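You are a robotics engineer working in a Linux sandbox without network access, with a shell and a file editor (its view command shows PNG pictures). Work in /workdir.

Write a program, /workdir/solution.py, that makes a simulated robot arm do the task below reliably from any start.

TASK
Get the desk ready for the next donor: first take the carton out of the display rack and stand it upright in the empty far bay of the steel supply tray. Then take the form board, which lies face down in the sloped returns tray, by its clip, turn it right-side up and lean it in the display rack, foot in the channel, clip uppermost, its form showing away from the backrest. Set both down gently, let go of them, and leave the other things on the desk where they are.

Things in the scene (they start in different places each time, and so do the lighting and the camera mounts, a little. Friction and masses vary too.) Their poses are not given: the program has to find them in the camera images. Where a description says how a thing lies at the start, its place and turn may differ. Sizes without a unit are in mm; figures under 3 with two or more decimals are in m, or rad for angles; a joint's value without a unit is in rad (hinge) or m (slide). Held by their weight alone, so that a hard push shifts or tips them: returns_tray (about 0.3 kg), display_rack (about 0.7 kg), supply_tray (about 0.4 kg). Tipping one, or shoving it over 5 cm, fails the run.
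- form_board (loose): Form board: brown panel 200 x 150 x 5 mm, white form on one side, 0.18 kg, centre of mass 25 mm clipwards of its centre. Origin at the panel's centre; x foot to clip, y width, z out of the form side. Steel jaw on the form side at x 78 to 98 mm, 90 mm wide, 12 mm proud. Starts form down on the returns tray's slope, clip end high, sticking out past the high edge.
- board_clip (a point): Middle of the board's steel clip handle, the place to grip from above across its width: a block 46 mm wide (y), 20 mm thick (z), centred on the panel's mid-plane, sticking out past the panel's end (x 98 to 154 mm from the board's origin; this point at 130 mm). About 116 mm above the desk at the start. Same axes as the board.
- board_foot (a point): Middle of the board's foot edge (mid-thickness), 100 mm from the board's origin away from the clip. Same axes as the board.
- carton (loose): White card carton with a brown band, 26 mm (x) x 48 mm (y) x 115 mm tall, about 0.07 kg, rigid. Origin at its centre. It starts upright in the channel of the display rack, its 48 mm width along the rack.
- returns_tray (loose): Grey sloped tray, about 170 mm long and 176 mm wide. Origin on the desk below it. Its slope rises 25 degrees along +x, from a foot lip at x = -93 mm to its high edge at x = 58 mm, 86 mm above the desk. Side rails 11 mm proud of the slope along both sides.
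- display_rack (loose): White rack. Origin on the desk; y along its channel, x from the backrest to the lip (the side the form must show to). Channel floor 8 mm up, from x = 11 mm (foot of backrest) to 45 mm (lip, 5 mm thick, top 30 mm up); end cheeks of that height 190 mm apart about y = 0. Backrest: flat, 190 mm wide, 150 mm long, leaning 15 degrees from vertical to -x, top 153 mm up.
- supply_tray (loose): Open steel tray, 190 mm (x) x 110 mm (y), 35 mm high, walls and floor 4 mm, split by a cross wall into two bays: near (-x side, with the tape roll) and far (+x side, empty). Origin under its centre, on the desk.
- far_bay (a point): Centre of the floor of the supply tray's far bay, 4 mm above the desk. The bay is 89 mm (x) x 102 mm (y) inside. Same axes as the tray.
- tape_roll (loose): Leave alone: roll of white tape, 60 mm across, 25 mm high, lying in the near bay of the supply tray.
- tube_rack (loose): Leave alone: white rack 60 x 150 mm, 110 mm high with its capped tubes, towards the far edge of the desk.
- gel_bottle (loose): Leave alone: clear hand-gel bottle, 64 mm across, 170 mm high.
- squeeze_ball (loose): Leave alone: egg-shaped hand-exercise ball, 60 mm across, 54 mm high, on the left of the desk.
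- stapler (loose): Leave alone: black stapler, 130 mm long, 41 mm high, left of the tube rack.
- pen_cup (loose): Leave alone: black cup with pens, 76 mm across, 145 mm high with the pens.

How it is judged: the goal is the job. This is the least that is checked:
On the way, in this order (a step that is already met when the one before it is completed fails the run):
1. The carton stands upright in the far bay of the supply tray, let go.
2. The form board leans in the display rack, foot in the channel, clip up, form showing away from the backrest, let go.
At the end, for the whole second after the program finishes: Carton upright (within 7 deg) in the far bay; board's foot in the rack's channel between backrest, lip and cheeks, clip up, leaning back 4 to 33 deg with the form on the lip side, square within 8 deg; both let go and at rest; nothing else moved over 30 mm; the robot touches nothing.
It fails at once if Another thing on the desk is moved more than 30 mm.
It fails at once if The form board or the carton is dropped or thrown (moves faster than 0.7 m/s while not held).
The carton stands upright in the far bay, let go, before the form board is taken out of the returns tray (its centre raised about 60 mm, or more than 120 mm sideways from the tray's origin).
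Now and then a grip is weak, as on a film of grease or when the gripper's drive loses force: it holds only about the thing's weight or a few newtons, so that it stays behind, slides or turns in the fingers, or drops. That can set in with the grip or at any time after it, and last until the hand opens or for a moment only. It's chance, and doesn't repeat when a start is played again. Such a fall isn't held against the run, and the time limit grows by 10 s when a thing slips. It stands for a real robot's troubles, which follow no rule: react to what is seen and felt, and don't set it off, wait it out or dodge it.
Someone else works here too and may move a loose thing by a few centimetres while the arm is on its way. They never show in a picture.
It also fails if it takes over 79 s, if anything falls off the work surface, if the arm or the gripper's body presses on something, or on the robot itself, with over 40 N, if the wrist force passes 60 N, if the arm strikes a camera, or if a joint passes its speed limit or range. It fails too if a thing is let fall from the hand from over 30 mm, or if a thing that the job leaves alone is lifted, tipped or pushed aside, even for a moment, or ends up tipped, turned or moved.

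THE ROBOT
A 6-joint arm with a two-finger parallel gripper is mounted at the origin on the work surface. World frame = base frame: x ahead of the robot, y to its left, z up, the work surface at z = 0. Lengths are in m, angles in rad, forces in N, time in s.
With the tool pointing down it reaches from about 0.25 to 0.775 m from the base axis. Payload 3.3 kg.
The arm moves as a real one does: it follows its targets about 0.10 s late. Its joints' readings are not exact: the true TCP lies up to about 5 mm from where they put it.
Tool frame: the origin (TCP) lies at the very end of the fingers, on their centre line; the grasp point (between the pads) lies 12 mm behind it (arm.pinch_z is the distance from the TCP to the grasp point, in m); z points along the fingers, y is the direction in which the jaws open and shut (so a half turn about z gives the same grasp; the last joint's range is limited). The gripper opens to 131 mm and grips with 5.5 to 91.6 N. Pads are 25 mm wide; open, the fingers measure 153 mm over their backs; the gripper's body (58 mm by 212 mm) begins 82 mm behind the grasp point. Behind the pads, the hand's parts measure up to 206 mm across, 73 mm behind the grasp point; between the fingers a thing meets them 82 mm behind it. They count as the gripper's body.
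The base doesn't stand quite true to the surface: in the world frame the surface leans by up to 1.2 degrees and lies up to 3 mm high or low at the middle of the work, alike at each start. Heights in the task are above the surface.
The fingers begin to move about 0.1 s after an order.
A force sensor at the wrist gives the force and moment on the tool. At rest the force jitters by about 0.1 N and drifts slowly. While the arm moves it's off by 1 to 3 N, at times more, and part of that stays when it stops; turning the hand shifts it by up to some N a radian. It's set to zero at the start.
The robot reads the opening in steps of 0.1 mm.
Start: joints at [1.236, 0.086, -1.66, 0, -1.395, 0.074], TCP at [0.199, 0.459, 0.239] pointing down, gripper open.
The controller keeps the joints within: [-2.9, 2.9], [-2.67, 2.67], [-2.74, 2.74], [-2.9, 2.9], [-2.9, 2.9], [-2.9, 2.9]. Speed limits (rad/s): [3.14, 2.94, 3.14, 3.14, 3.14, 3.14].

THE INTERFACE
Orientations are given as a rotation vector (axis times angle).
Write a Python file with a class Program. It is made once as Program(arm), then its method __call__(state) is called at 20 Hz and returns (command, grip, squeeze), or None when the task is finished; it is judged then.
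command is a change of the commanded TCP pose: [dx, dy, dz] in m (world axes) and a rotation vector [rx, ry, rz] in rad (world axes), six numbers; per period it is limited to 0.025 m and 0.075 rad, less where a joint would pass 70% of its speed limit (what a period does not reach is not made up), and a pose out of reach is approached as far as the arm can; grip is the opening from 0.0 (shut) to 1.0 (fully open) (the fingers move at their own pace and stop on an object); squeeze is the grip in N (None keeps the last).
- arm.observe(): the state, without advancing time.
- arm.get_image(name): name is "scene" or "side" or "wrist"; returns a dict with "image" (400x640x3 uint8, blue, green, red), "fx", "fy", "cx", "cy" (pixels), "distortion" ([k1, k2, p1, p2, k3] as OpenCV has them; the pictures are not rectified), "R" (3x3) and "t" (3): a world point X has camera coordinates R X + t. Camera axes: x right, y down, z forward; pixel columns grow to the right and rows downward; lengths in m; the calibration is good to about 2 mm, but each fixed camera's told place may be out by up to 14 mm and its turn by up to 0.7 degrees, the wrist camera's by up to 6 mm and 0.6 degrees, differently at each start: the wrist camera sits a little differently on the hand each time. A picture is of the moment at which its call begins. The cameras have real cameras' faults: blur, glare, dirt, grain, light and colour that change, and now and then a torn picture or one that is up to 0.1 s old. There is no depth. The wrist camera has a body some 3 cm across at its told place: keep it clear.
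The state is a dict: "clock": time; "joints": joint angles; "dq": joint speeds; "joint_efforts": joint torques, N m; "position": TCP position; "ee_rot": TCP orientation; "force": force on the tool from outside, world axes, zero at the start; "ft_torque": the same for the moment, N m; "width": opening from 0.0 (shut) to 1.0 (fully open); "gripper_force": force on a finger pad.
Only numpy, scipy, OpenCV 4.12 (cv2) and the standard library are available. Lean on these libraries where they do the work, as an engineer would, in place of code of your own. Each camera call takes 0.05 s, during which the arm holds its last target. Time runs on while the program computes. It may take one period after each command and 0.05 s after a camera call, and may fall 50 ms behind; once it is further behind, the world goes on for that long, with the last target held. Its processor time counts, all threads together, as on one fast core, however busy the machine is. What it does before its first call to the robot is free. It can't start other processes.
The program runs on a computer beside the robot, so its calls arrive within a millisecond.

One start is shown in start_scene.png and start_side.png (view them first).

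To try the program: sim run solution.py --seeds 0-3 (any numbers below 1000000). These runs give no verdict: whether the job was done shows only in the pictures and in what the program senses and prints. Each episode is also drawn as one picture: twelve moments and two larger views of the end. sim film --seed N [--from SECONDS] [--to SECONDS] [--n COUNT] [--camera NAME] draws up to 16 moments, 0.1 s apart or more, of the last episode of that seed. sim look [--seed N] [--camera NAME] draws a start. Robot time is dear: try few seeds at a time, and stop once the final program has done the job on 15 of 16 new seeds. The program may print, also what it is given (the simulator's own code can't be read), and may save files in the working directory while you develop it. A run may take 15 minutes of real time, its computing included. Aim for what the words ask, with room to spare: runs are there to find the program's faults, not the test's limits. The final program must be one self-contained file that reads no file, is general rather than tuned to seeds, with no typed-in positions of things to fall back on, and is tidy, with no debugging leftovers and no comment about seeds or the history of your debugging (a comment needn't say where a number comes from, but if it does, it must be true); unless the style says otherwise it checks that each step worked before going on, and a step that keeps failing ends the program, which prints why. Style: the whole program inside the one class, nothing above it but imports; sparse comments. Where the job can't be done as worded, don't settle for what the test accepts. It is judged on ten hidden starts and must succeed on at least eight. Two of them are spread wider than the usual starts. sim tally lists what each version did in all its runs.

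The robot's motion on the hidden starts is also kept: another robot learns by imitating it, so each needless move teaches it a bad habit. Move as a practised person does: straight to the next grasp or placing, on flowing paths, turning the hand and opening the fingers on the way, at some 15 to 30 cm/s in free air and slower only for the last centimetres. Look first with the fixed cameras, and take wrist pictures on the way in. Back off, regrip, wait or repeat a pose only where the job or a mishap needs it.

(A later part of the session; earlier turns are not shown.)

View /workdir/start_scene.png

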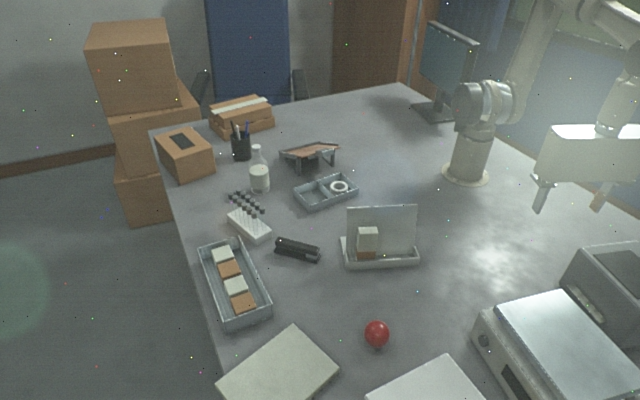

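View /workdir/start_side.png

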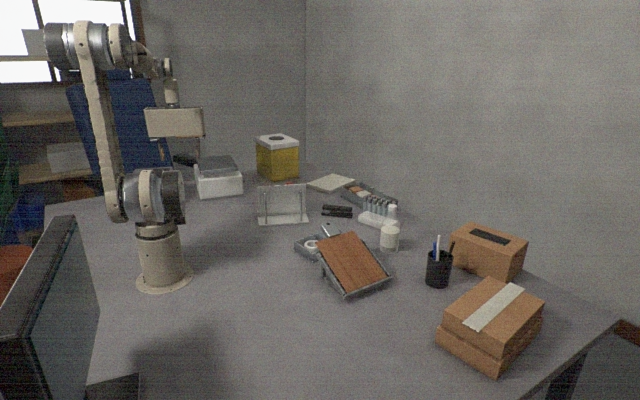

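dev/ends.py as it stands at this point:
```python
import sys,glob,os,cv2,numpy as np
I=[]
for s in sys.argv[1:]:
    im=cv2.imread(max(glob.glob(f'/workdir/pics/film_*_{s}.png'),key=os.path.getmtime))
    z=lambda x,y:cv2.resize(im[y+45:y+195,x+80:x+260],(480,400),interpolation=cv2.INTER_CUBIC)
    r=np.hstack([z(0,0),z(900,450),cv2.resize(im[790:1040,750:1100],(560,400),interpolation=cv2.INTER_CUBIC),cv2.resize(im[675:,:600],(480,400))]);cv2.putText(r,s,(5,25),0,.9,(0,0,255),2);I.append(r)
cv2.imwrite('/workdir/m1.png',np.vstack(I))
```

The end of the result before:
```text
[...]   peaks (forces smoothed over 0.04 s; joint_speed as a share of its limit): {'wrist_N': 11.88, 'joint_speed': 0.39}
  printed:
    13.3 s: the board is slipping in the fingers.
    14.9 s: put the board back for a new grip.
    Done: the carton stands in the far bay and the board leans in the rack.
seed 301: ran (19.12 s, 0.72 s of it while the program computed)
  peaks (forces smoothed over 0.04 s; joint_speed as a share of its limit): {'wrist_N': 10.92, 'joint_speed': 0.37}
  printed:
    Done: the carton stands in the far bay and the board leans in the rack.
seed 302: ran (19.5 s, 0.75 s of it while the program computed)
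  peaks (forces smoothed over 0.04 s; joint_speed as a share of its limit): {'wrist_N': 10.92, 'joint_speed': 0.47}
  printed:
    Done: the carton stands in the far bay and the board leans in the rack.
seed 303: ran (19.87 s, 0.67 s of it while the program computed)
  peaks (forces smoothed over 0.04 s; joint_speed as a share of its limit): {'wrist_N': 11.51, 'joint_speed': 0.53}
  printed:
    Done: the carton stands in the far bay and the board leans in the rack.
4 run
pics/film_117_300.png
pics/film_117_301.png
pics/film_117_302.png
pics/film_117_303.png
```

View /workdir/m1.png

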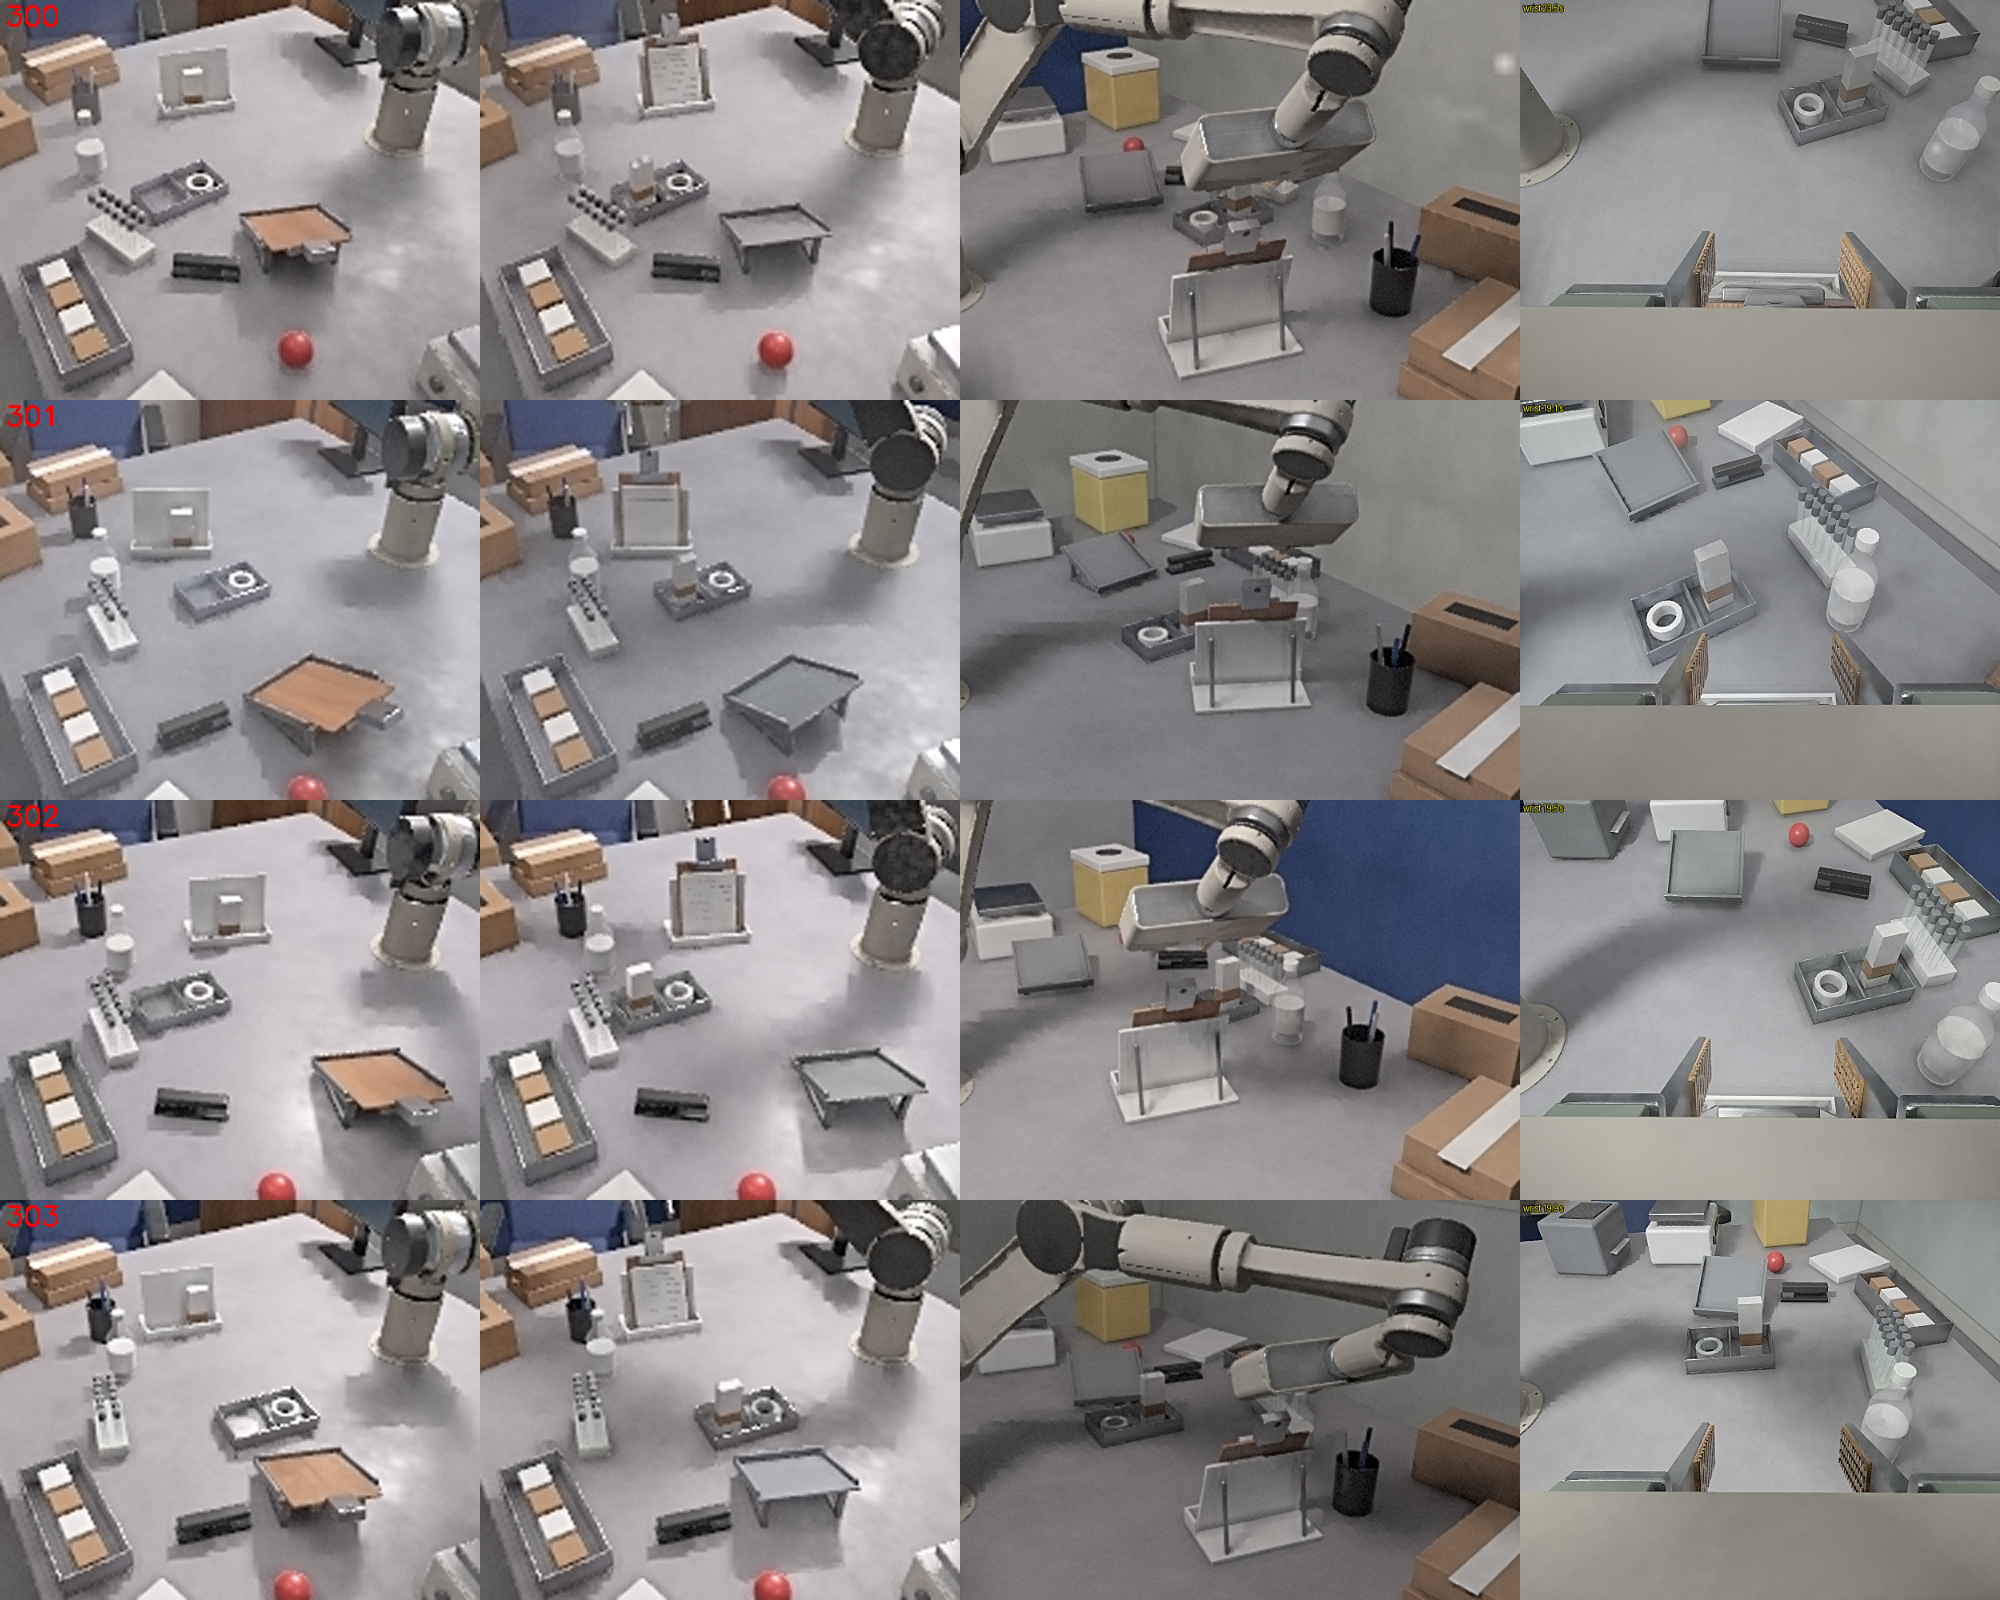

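```bash
cd /workdir; sim run solution.py --seeds 304-307 | grep -v drawn; python3 dev/ends.py $(ls pics/film_*_30[4-7].png | sed 's/.*_//;s/.png//')
```

View /workdir/m1.png

```text
seed 304: ran (17.24 s, 0.69 s of it while the program computed)
  peaks (forces smoothed over 0.04 s; joint_speed as a share of its limit): {'wrist_N': 11.86, 'joint_speed': 0.41}
  printed:
    Done: the carton stands in the far bay and the board leans in the rack.
seed 305: ran (18.99 s, 0.64 s of it while the program computed)
  peaks (forces smoothed over 0.04 s; joint_speed as a share of its limit): {'wrist_N': 9.94, 'joint_speed': 0.46}
  printed:
    Done: the carton stands in the far bay and the board leans in the rack.
seed 306: ran (19.01 s, 0.71 s of it while the program computed)
  peaks (forces smoothed over 0.04 s; joint_speed as a share of its limit): {'wrist_N': 11.36, 'joint_speed': 0.43}
  printed:
    Done: the carton stands in the far bay and the board leans in the rack.
seed 307: ran (17.41 s, 0.76 s of it while the program computed)
  peaks (forces smoothed over 0.04 s; joint_speed as a share of its limit): {'wrist_N': 11.44, 'joint_speed': 0.37}
  printed:
    Done: the carton stands in the far bay and the board leans in the rack.
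4 run
```

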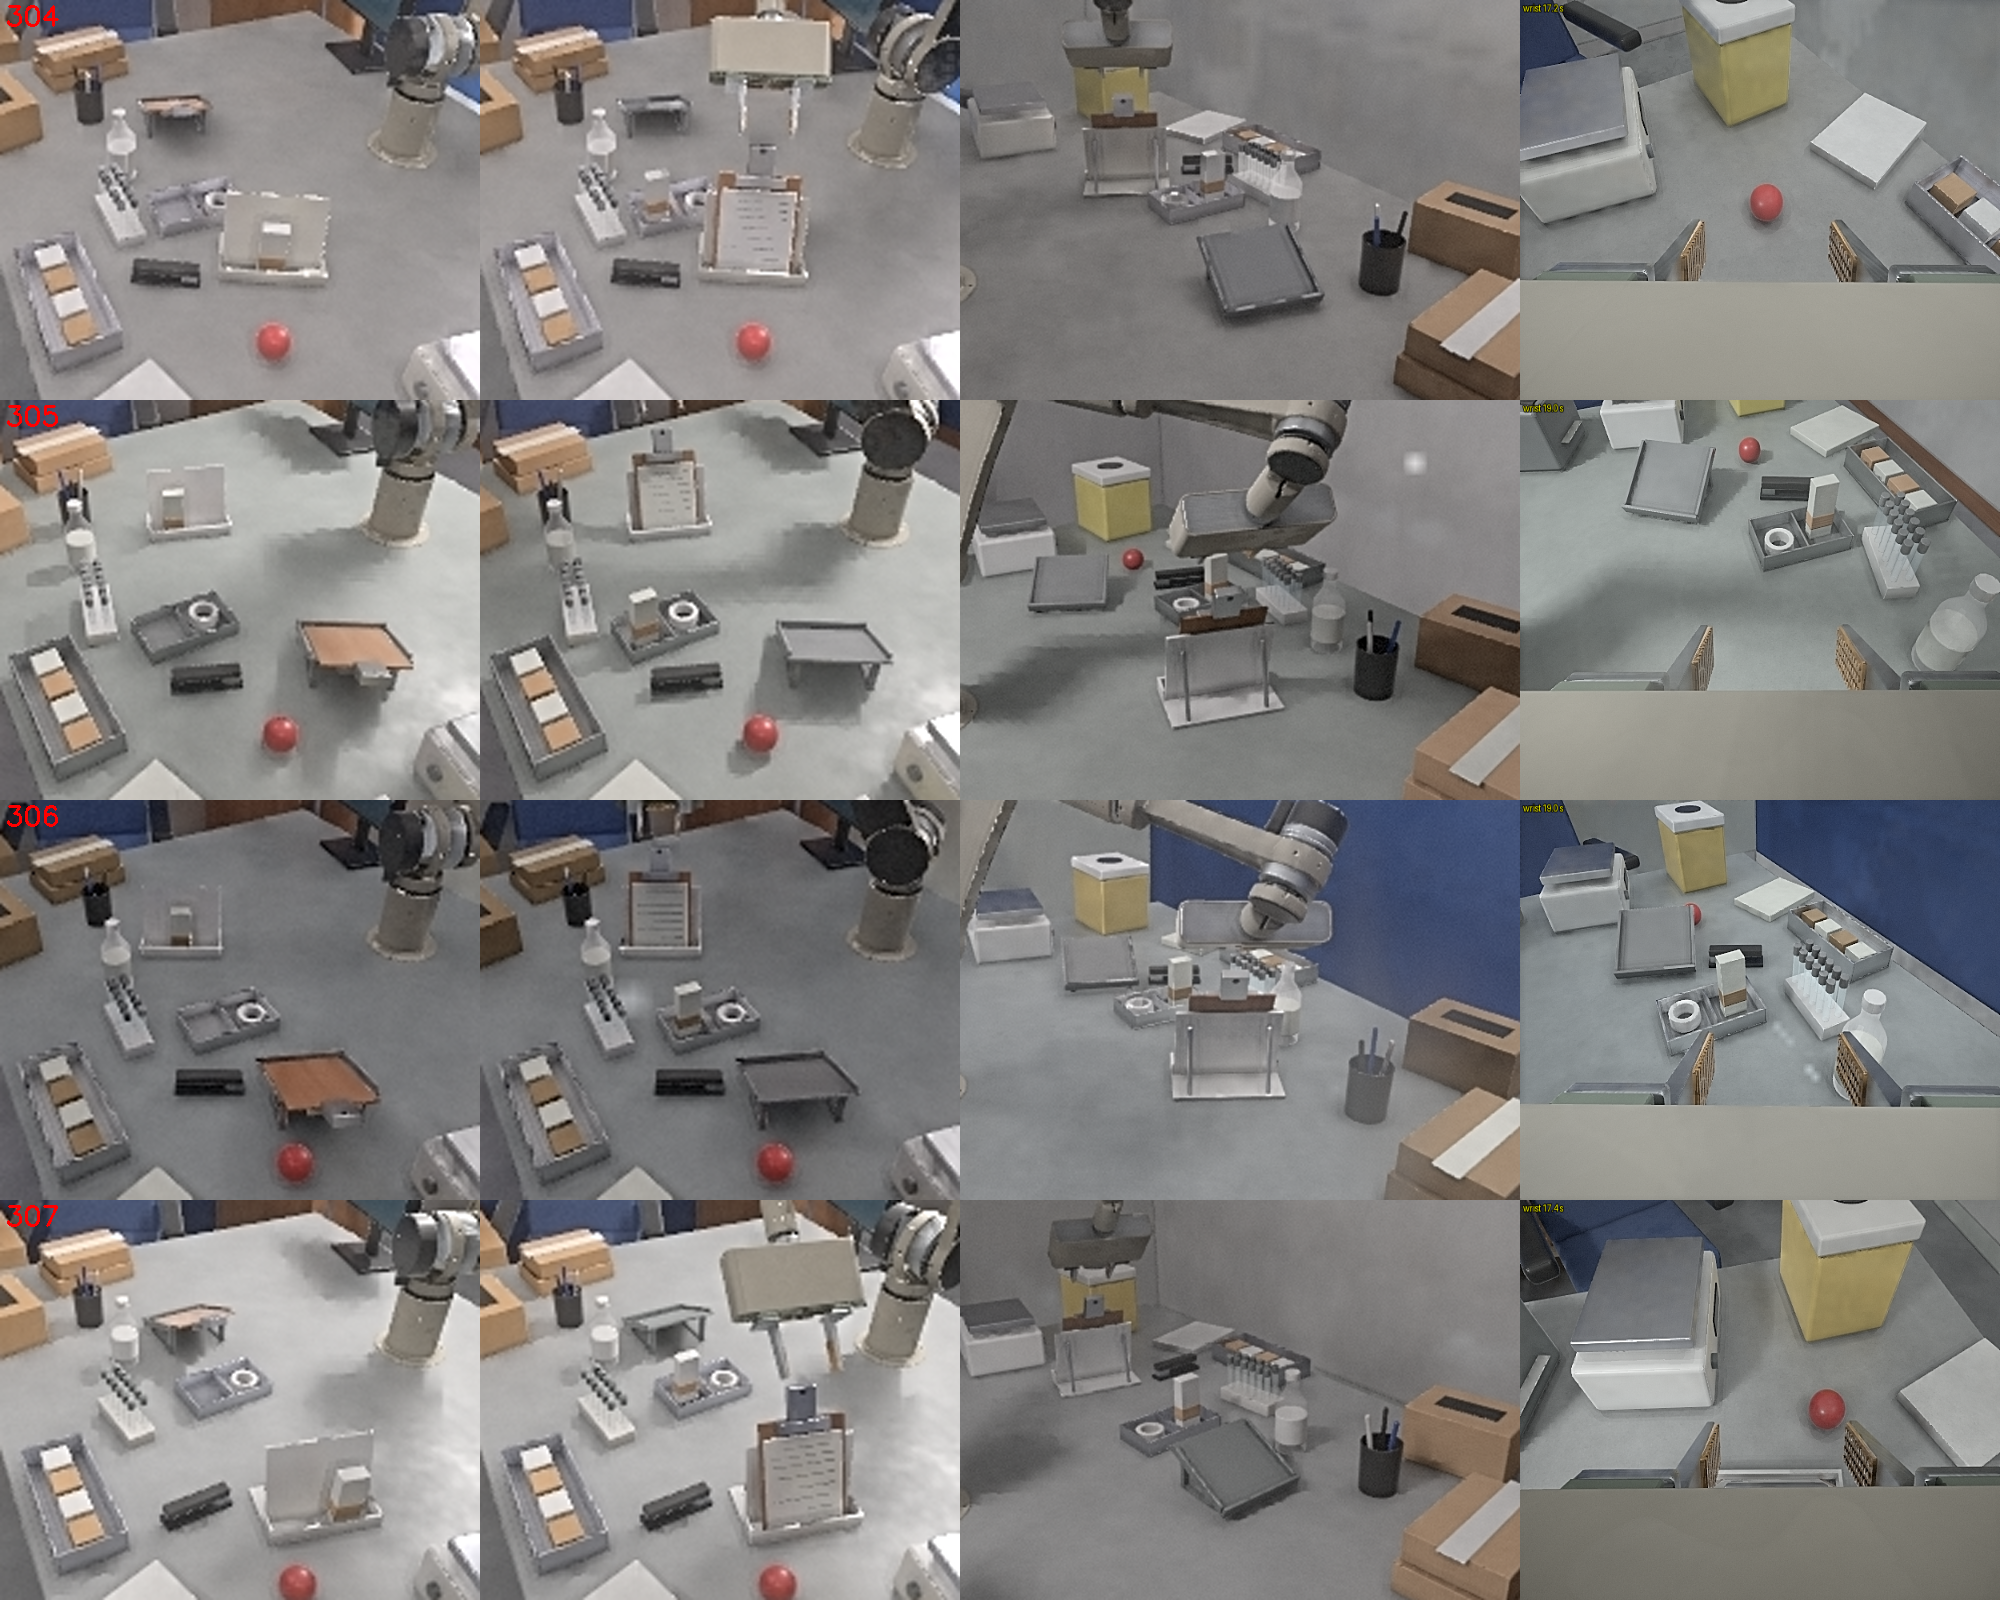

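```bash
cd /workdir; sim run solution.py --seeds 308-311 | grep -v drawn; python3 dev/ends.py $(ls pics/film_*_{308,309,310,311}.png | sed 's/.*_//;s/.png//')
```

View /workdir/m1.png

```text
seed 308: ran (20.12 s, 0.92 s of it while the program computed)
  peaks (forces smoothed over 0.04 s; joint_speed as a share of its limit): {'wrist_N': 12.42, 'joint_speed': 0.46}
  printed:
    Done: the carton stands in the far bay and the board leans in the rack.
seed 309: ran (17.64 s, 0.84 s of it while the program computed)
  peaks (forces smoothed over 0.04 s; joint_speed as a share of its limit): {'wrist_N': 9.54, 'joint_speed': 0.47}
  printed:
    Done: the carton stands in the far bay and the board leans in the rack.
seed 310: ran (16.9 s, 1.05 s of it while the program computed)
  peaks (forces smoothed over 0.04 s; joint_speed as a share of its limit): {'wrist_N': 11.44, 'joint_speed': 0.39}
  printed:
    Done: the carton stands in the far bay and the board leans in the rack.
seed 311: ran (16.73 s, 0.78 s of it while the program computed)
  peaks (forces smoothed over 0.04 s; joint_speed as a share of its limit): {'wrist_N': 12.34, 'joint_speed': 0.39}
  printed:
    Done: the carton stands in the far bay and the board leans in the rack.
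4 run
```

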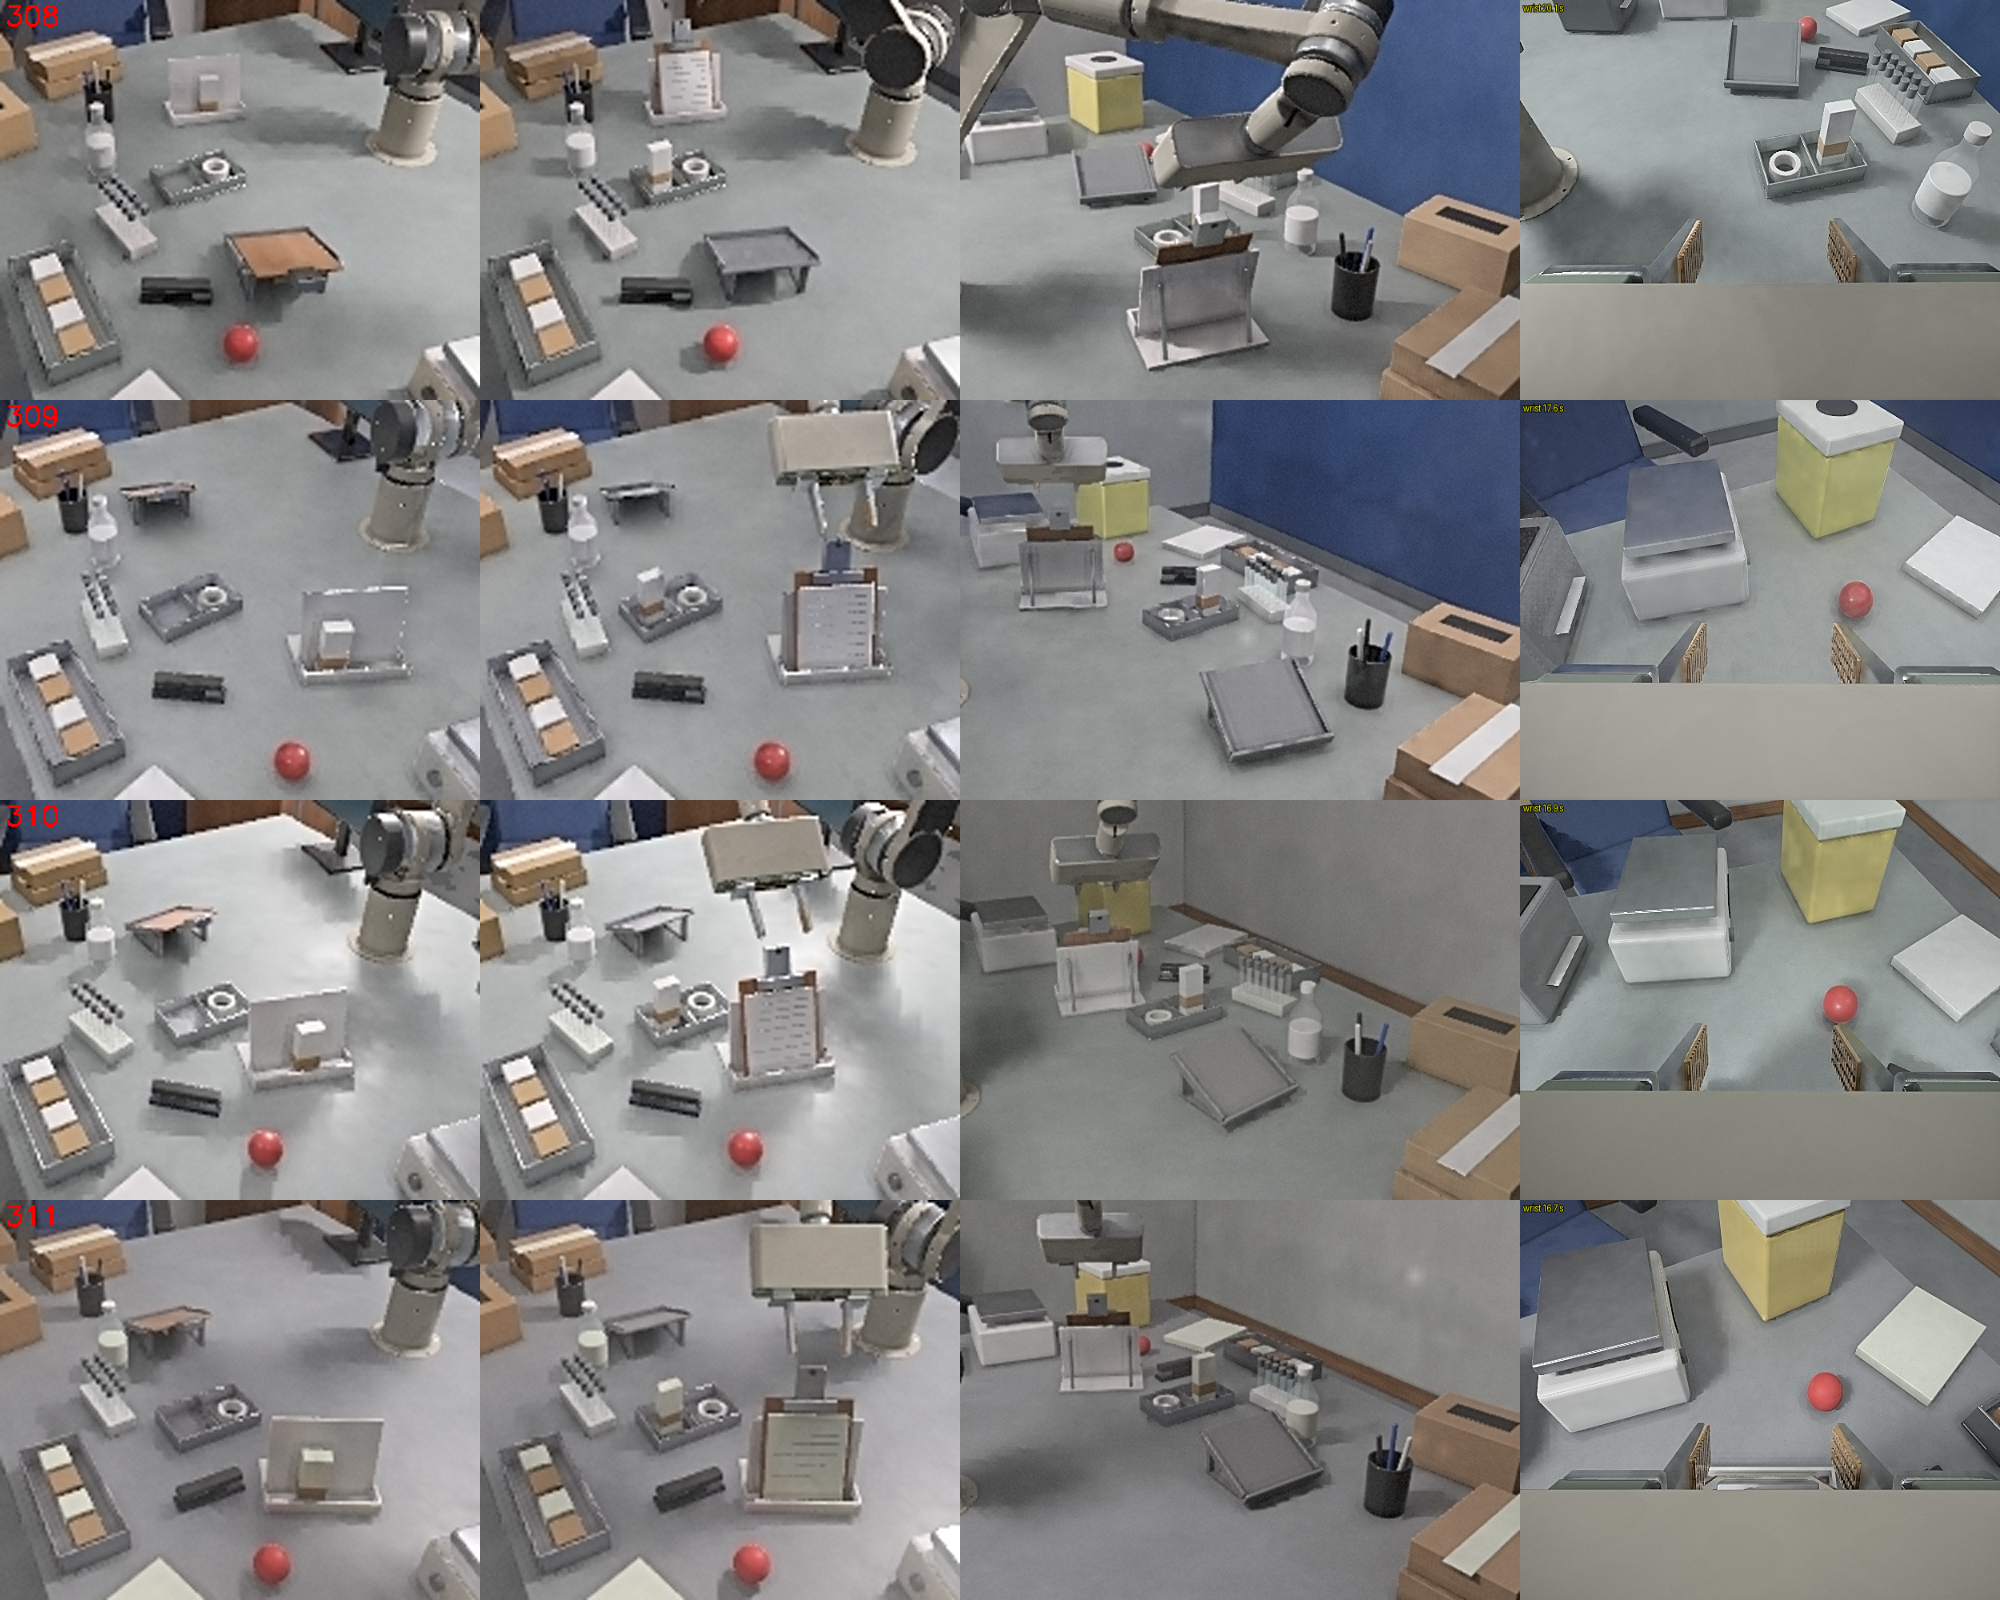

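```bash
cd /workdir; sim run solution.py --seeds 312-315 | grep -v drawn; python3 dev/ends.py $(ls pics/film_*_31[2-5].png | sed 's/.*_//;s/.png//'); sim tally | tail -12; md5sum solution.py; grep -n -i "seed\|dbg\|open(" solution.py; wc -l solution.py
```

View /workdir/m1.png

```text
seed 312: ran (17.67 s, 0.82 s of it while the program computed)
  peaks (forces smoothed over 0.04 s; joint_speed as a share of its limit): {'wrist_N': 9.7, 'joint_speed': 0.39}
  printed:
    Done: the carton stands in the far bay and the board leans in the rack.
seed 313: ran (17.78 s, 0.83 s of it while the program computed)
  peaks (forces smoothed over 0.04 s; joint_speed as a share of its limit): {'wrist_N': 11.46, 'joint_speed': 0.43}
  printed:
    Done: the carton stands in the far bay and the board leans in the rack.
seed 314: ran (21.17 s, 0.72 s of it while the program computed)
  peaks (forces smoothed over 0.04 s; joint_speed as a share of its limit): {'wrist_N': 11.24, 'joint_speed': 0.38}
  printed:
    Done: the carton stands in the far bay and the board leans in the rack.
seed 315: ran (16.81 s, 0.71 s of it while the program computed)
  peaks (forces smoothed over 0.04 s; joint_speed as a share of its limit): {'wrist_N': 12.21, 'joint_speed': 0.38}
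  printed:
    Done: the carton stands in the far bay and the board leans in the rack.
4 run
version 12, dev/logged.py: 1 runs, on seeds 6; peak wrist force 12 N, highest fall 116 mm, largest shift of a thing to be left alone 0 mm
version 13, dev/logged.py: 1 runs, on seeds 9; peak wrist force 10 N, highest fall 0 mm, largest shift of a thing to be left alone 3 mm
version 14, dev/logged.py: 1 runs, on seeds 0; peak wrist force 13 N, highest fall 123 mm, largest shift of a thing to be left alone 6 mm
version 15, dev/logged.py: 1 runs, on seeds 118; peak wrist force 13 N, highest fall 0 mm, largest shift of a thing to be left alone 0 mm
version 16, dev/logged.py: 1 runs, on seeds 12; peak wrist force 10 N, highest fall 0 mm, largest shift of a thing to be left alone 0 mm
version 17, dev/logged.py: 1 runs, on seeds 11; peak wrist force 12 N, highest fall 0 mm, largest shift of a thing to be left alone 1 mm
version 18, dev/logged.py: 1 runs, on seeds 13; peak wrist force 13 N, highest fall 0 mm, largest shift of a thing to be left alone 0 mm
version 19, dev/logged.py: 2 runs, on seeds 3,15; peak wrist force 15 N, highest fall 1 mm, largest shift of a thing to be left alone 18 mm
version 20, solution.py: 4 runs, on seeds 200-203; peak wrist force 11 N, highest fall 0 mm, largest shift of a thing to be left alone 0 mm
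version 21, dev/logged.py: 2 runs, on seeds 146,203; peak wrist force 13 N, highest fall 0 mm, largest shift of a thing to be left alone 0 mm
version 22, dev/logged.py: 2 runs, on seeds 140,147; peak wrist force 15 N, highest fall 0 mm, largest shift of a thing to be left alone 1 mm
version 23, solution.py as it stands: 16 runs, on seeds 300-315; peak wrist force 12 N, highest fall 0 mm, largest shift of a thing to be left alone 1 mm
6c079fa512518f9f21487c6635ca28cf  solution.py
1351 solution.py
```

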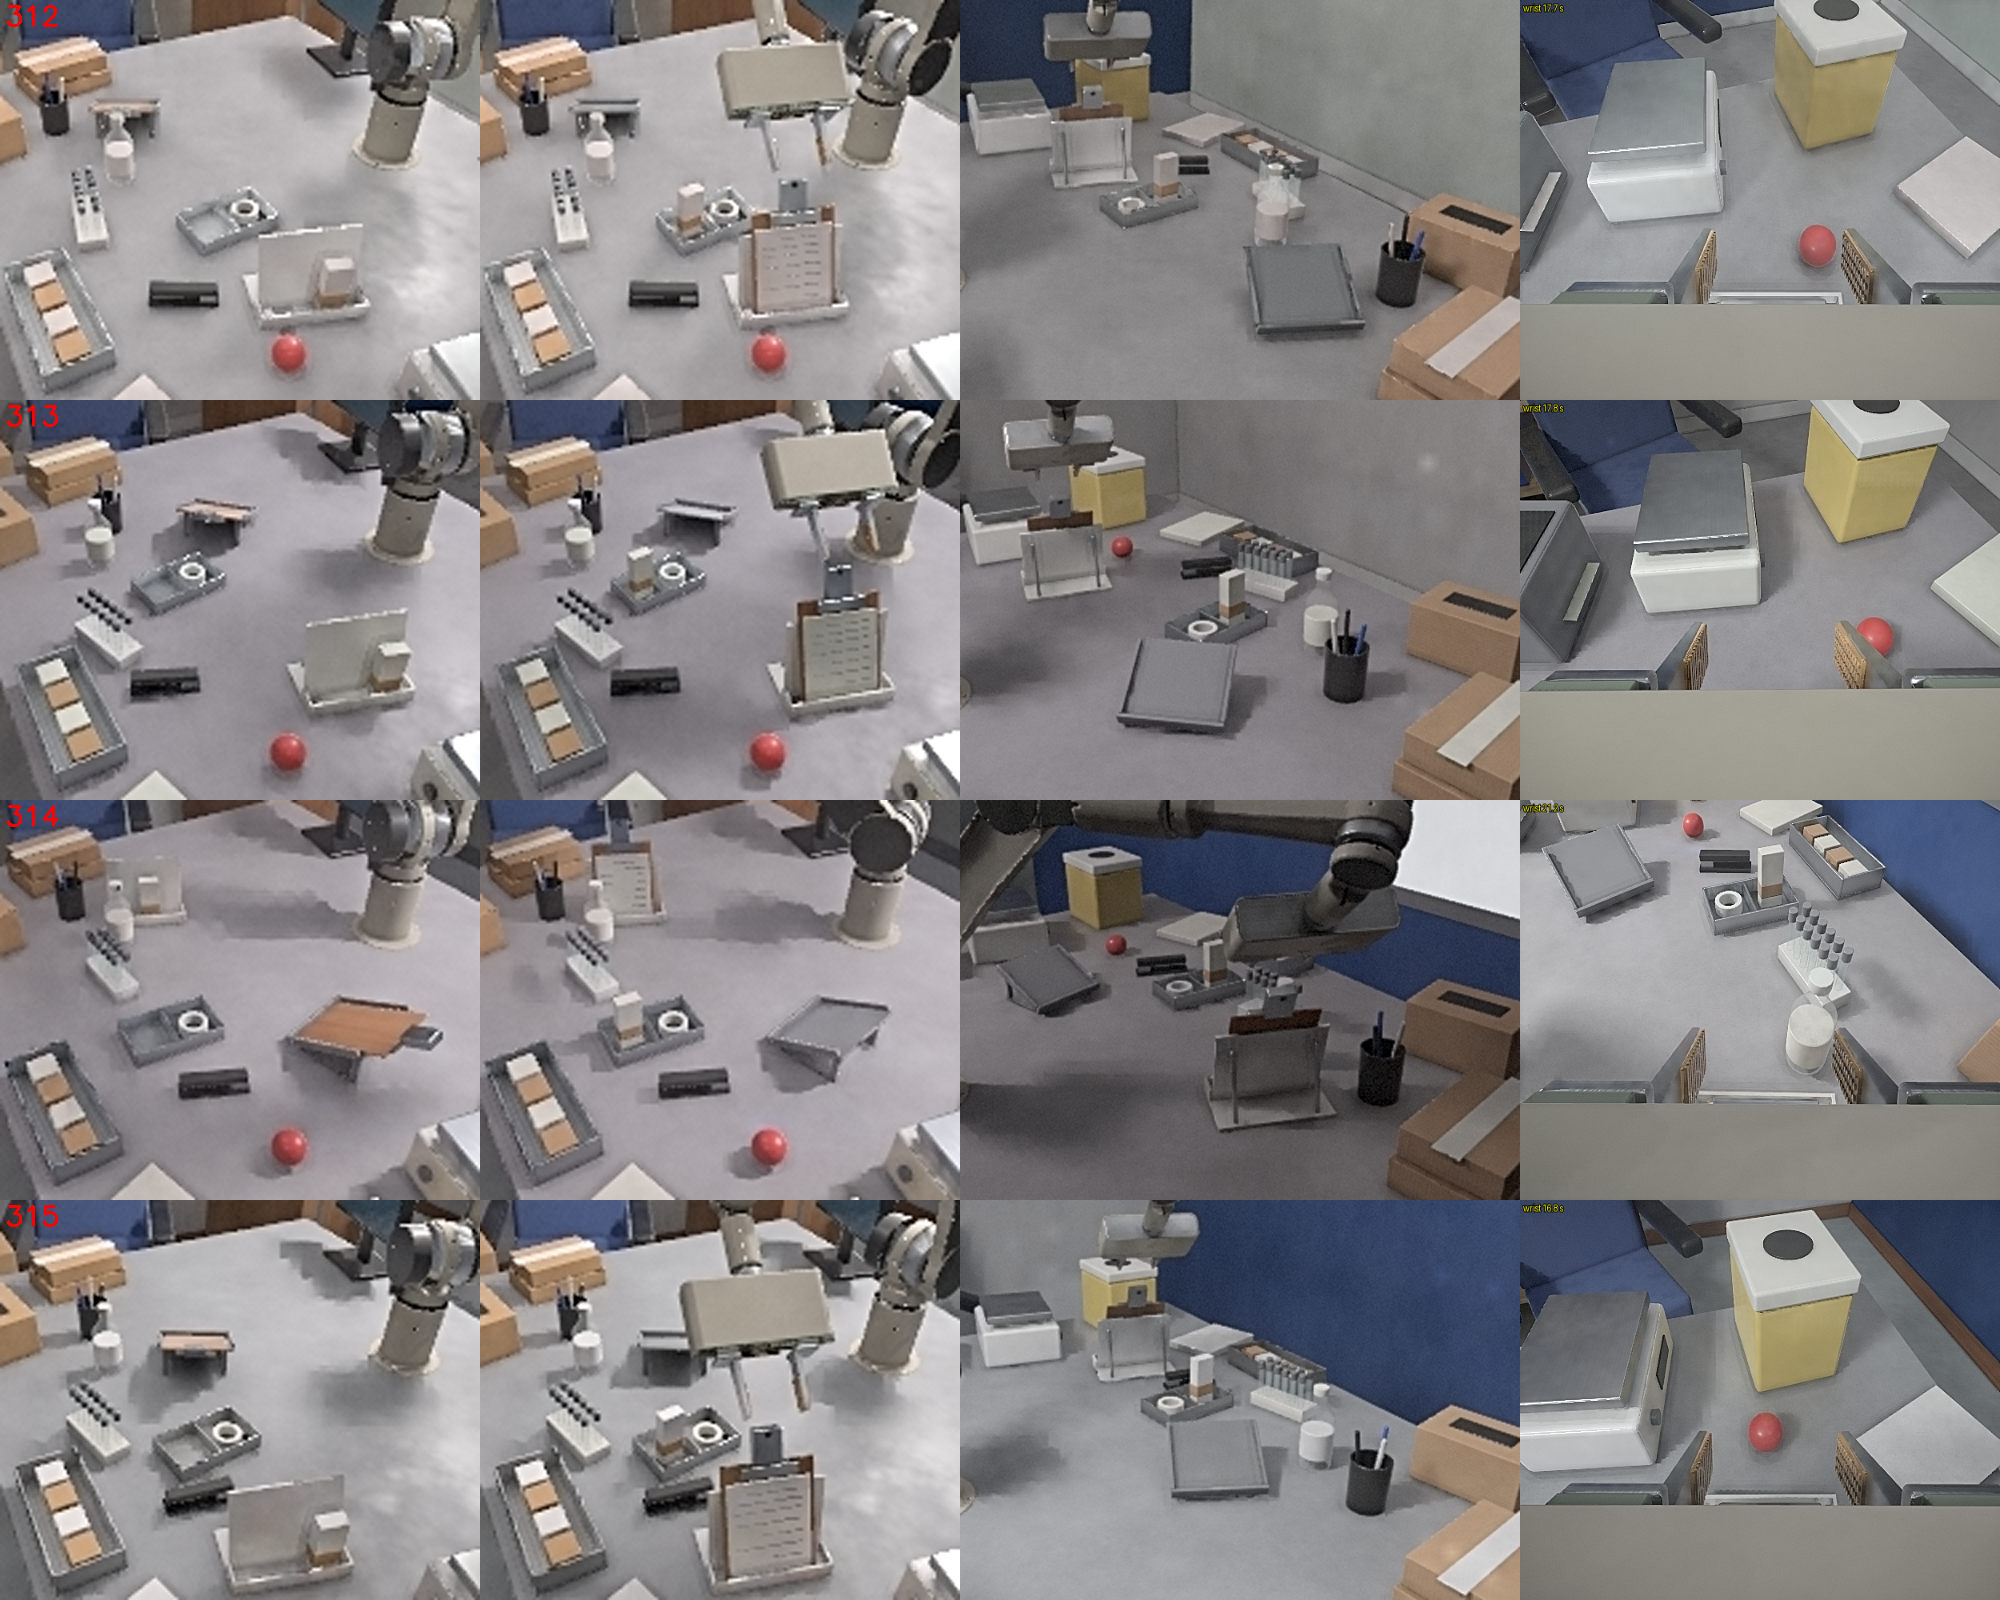

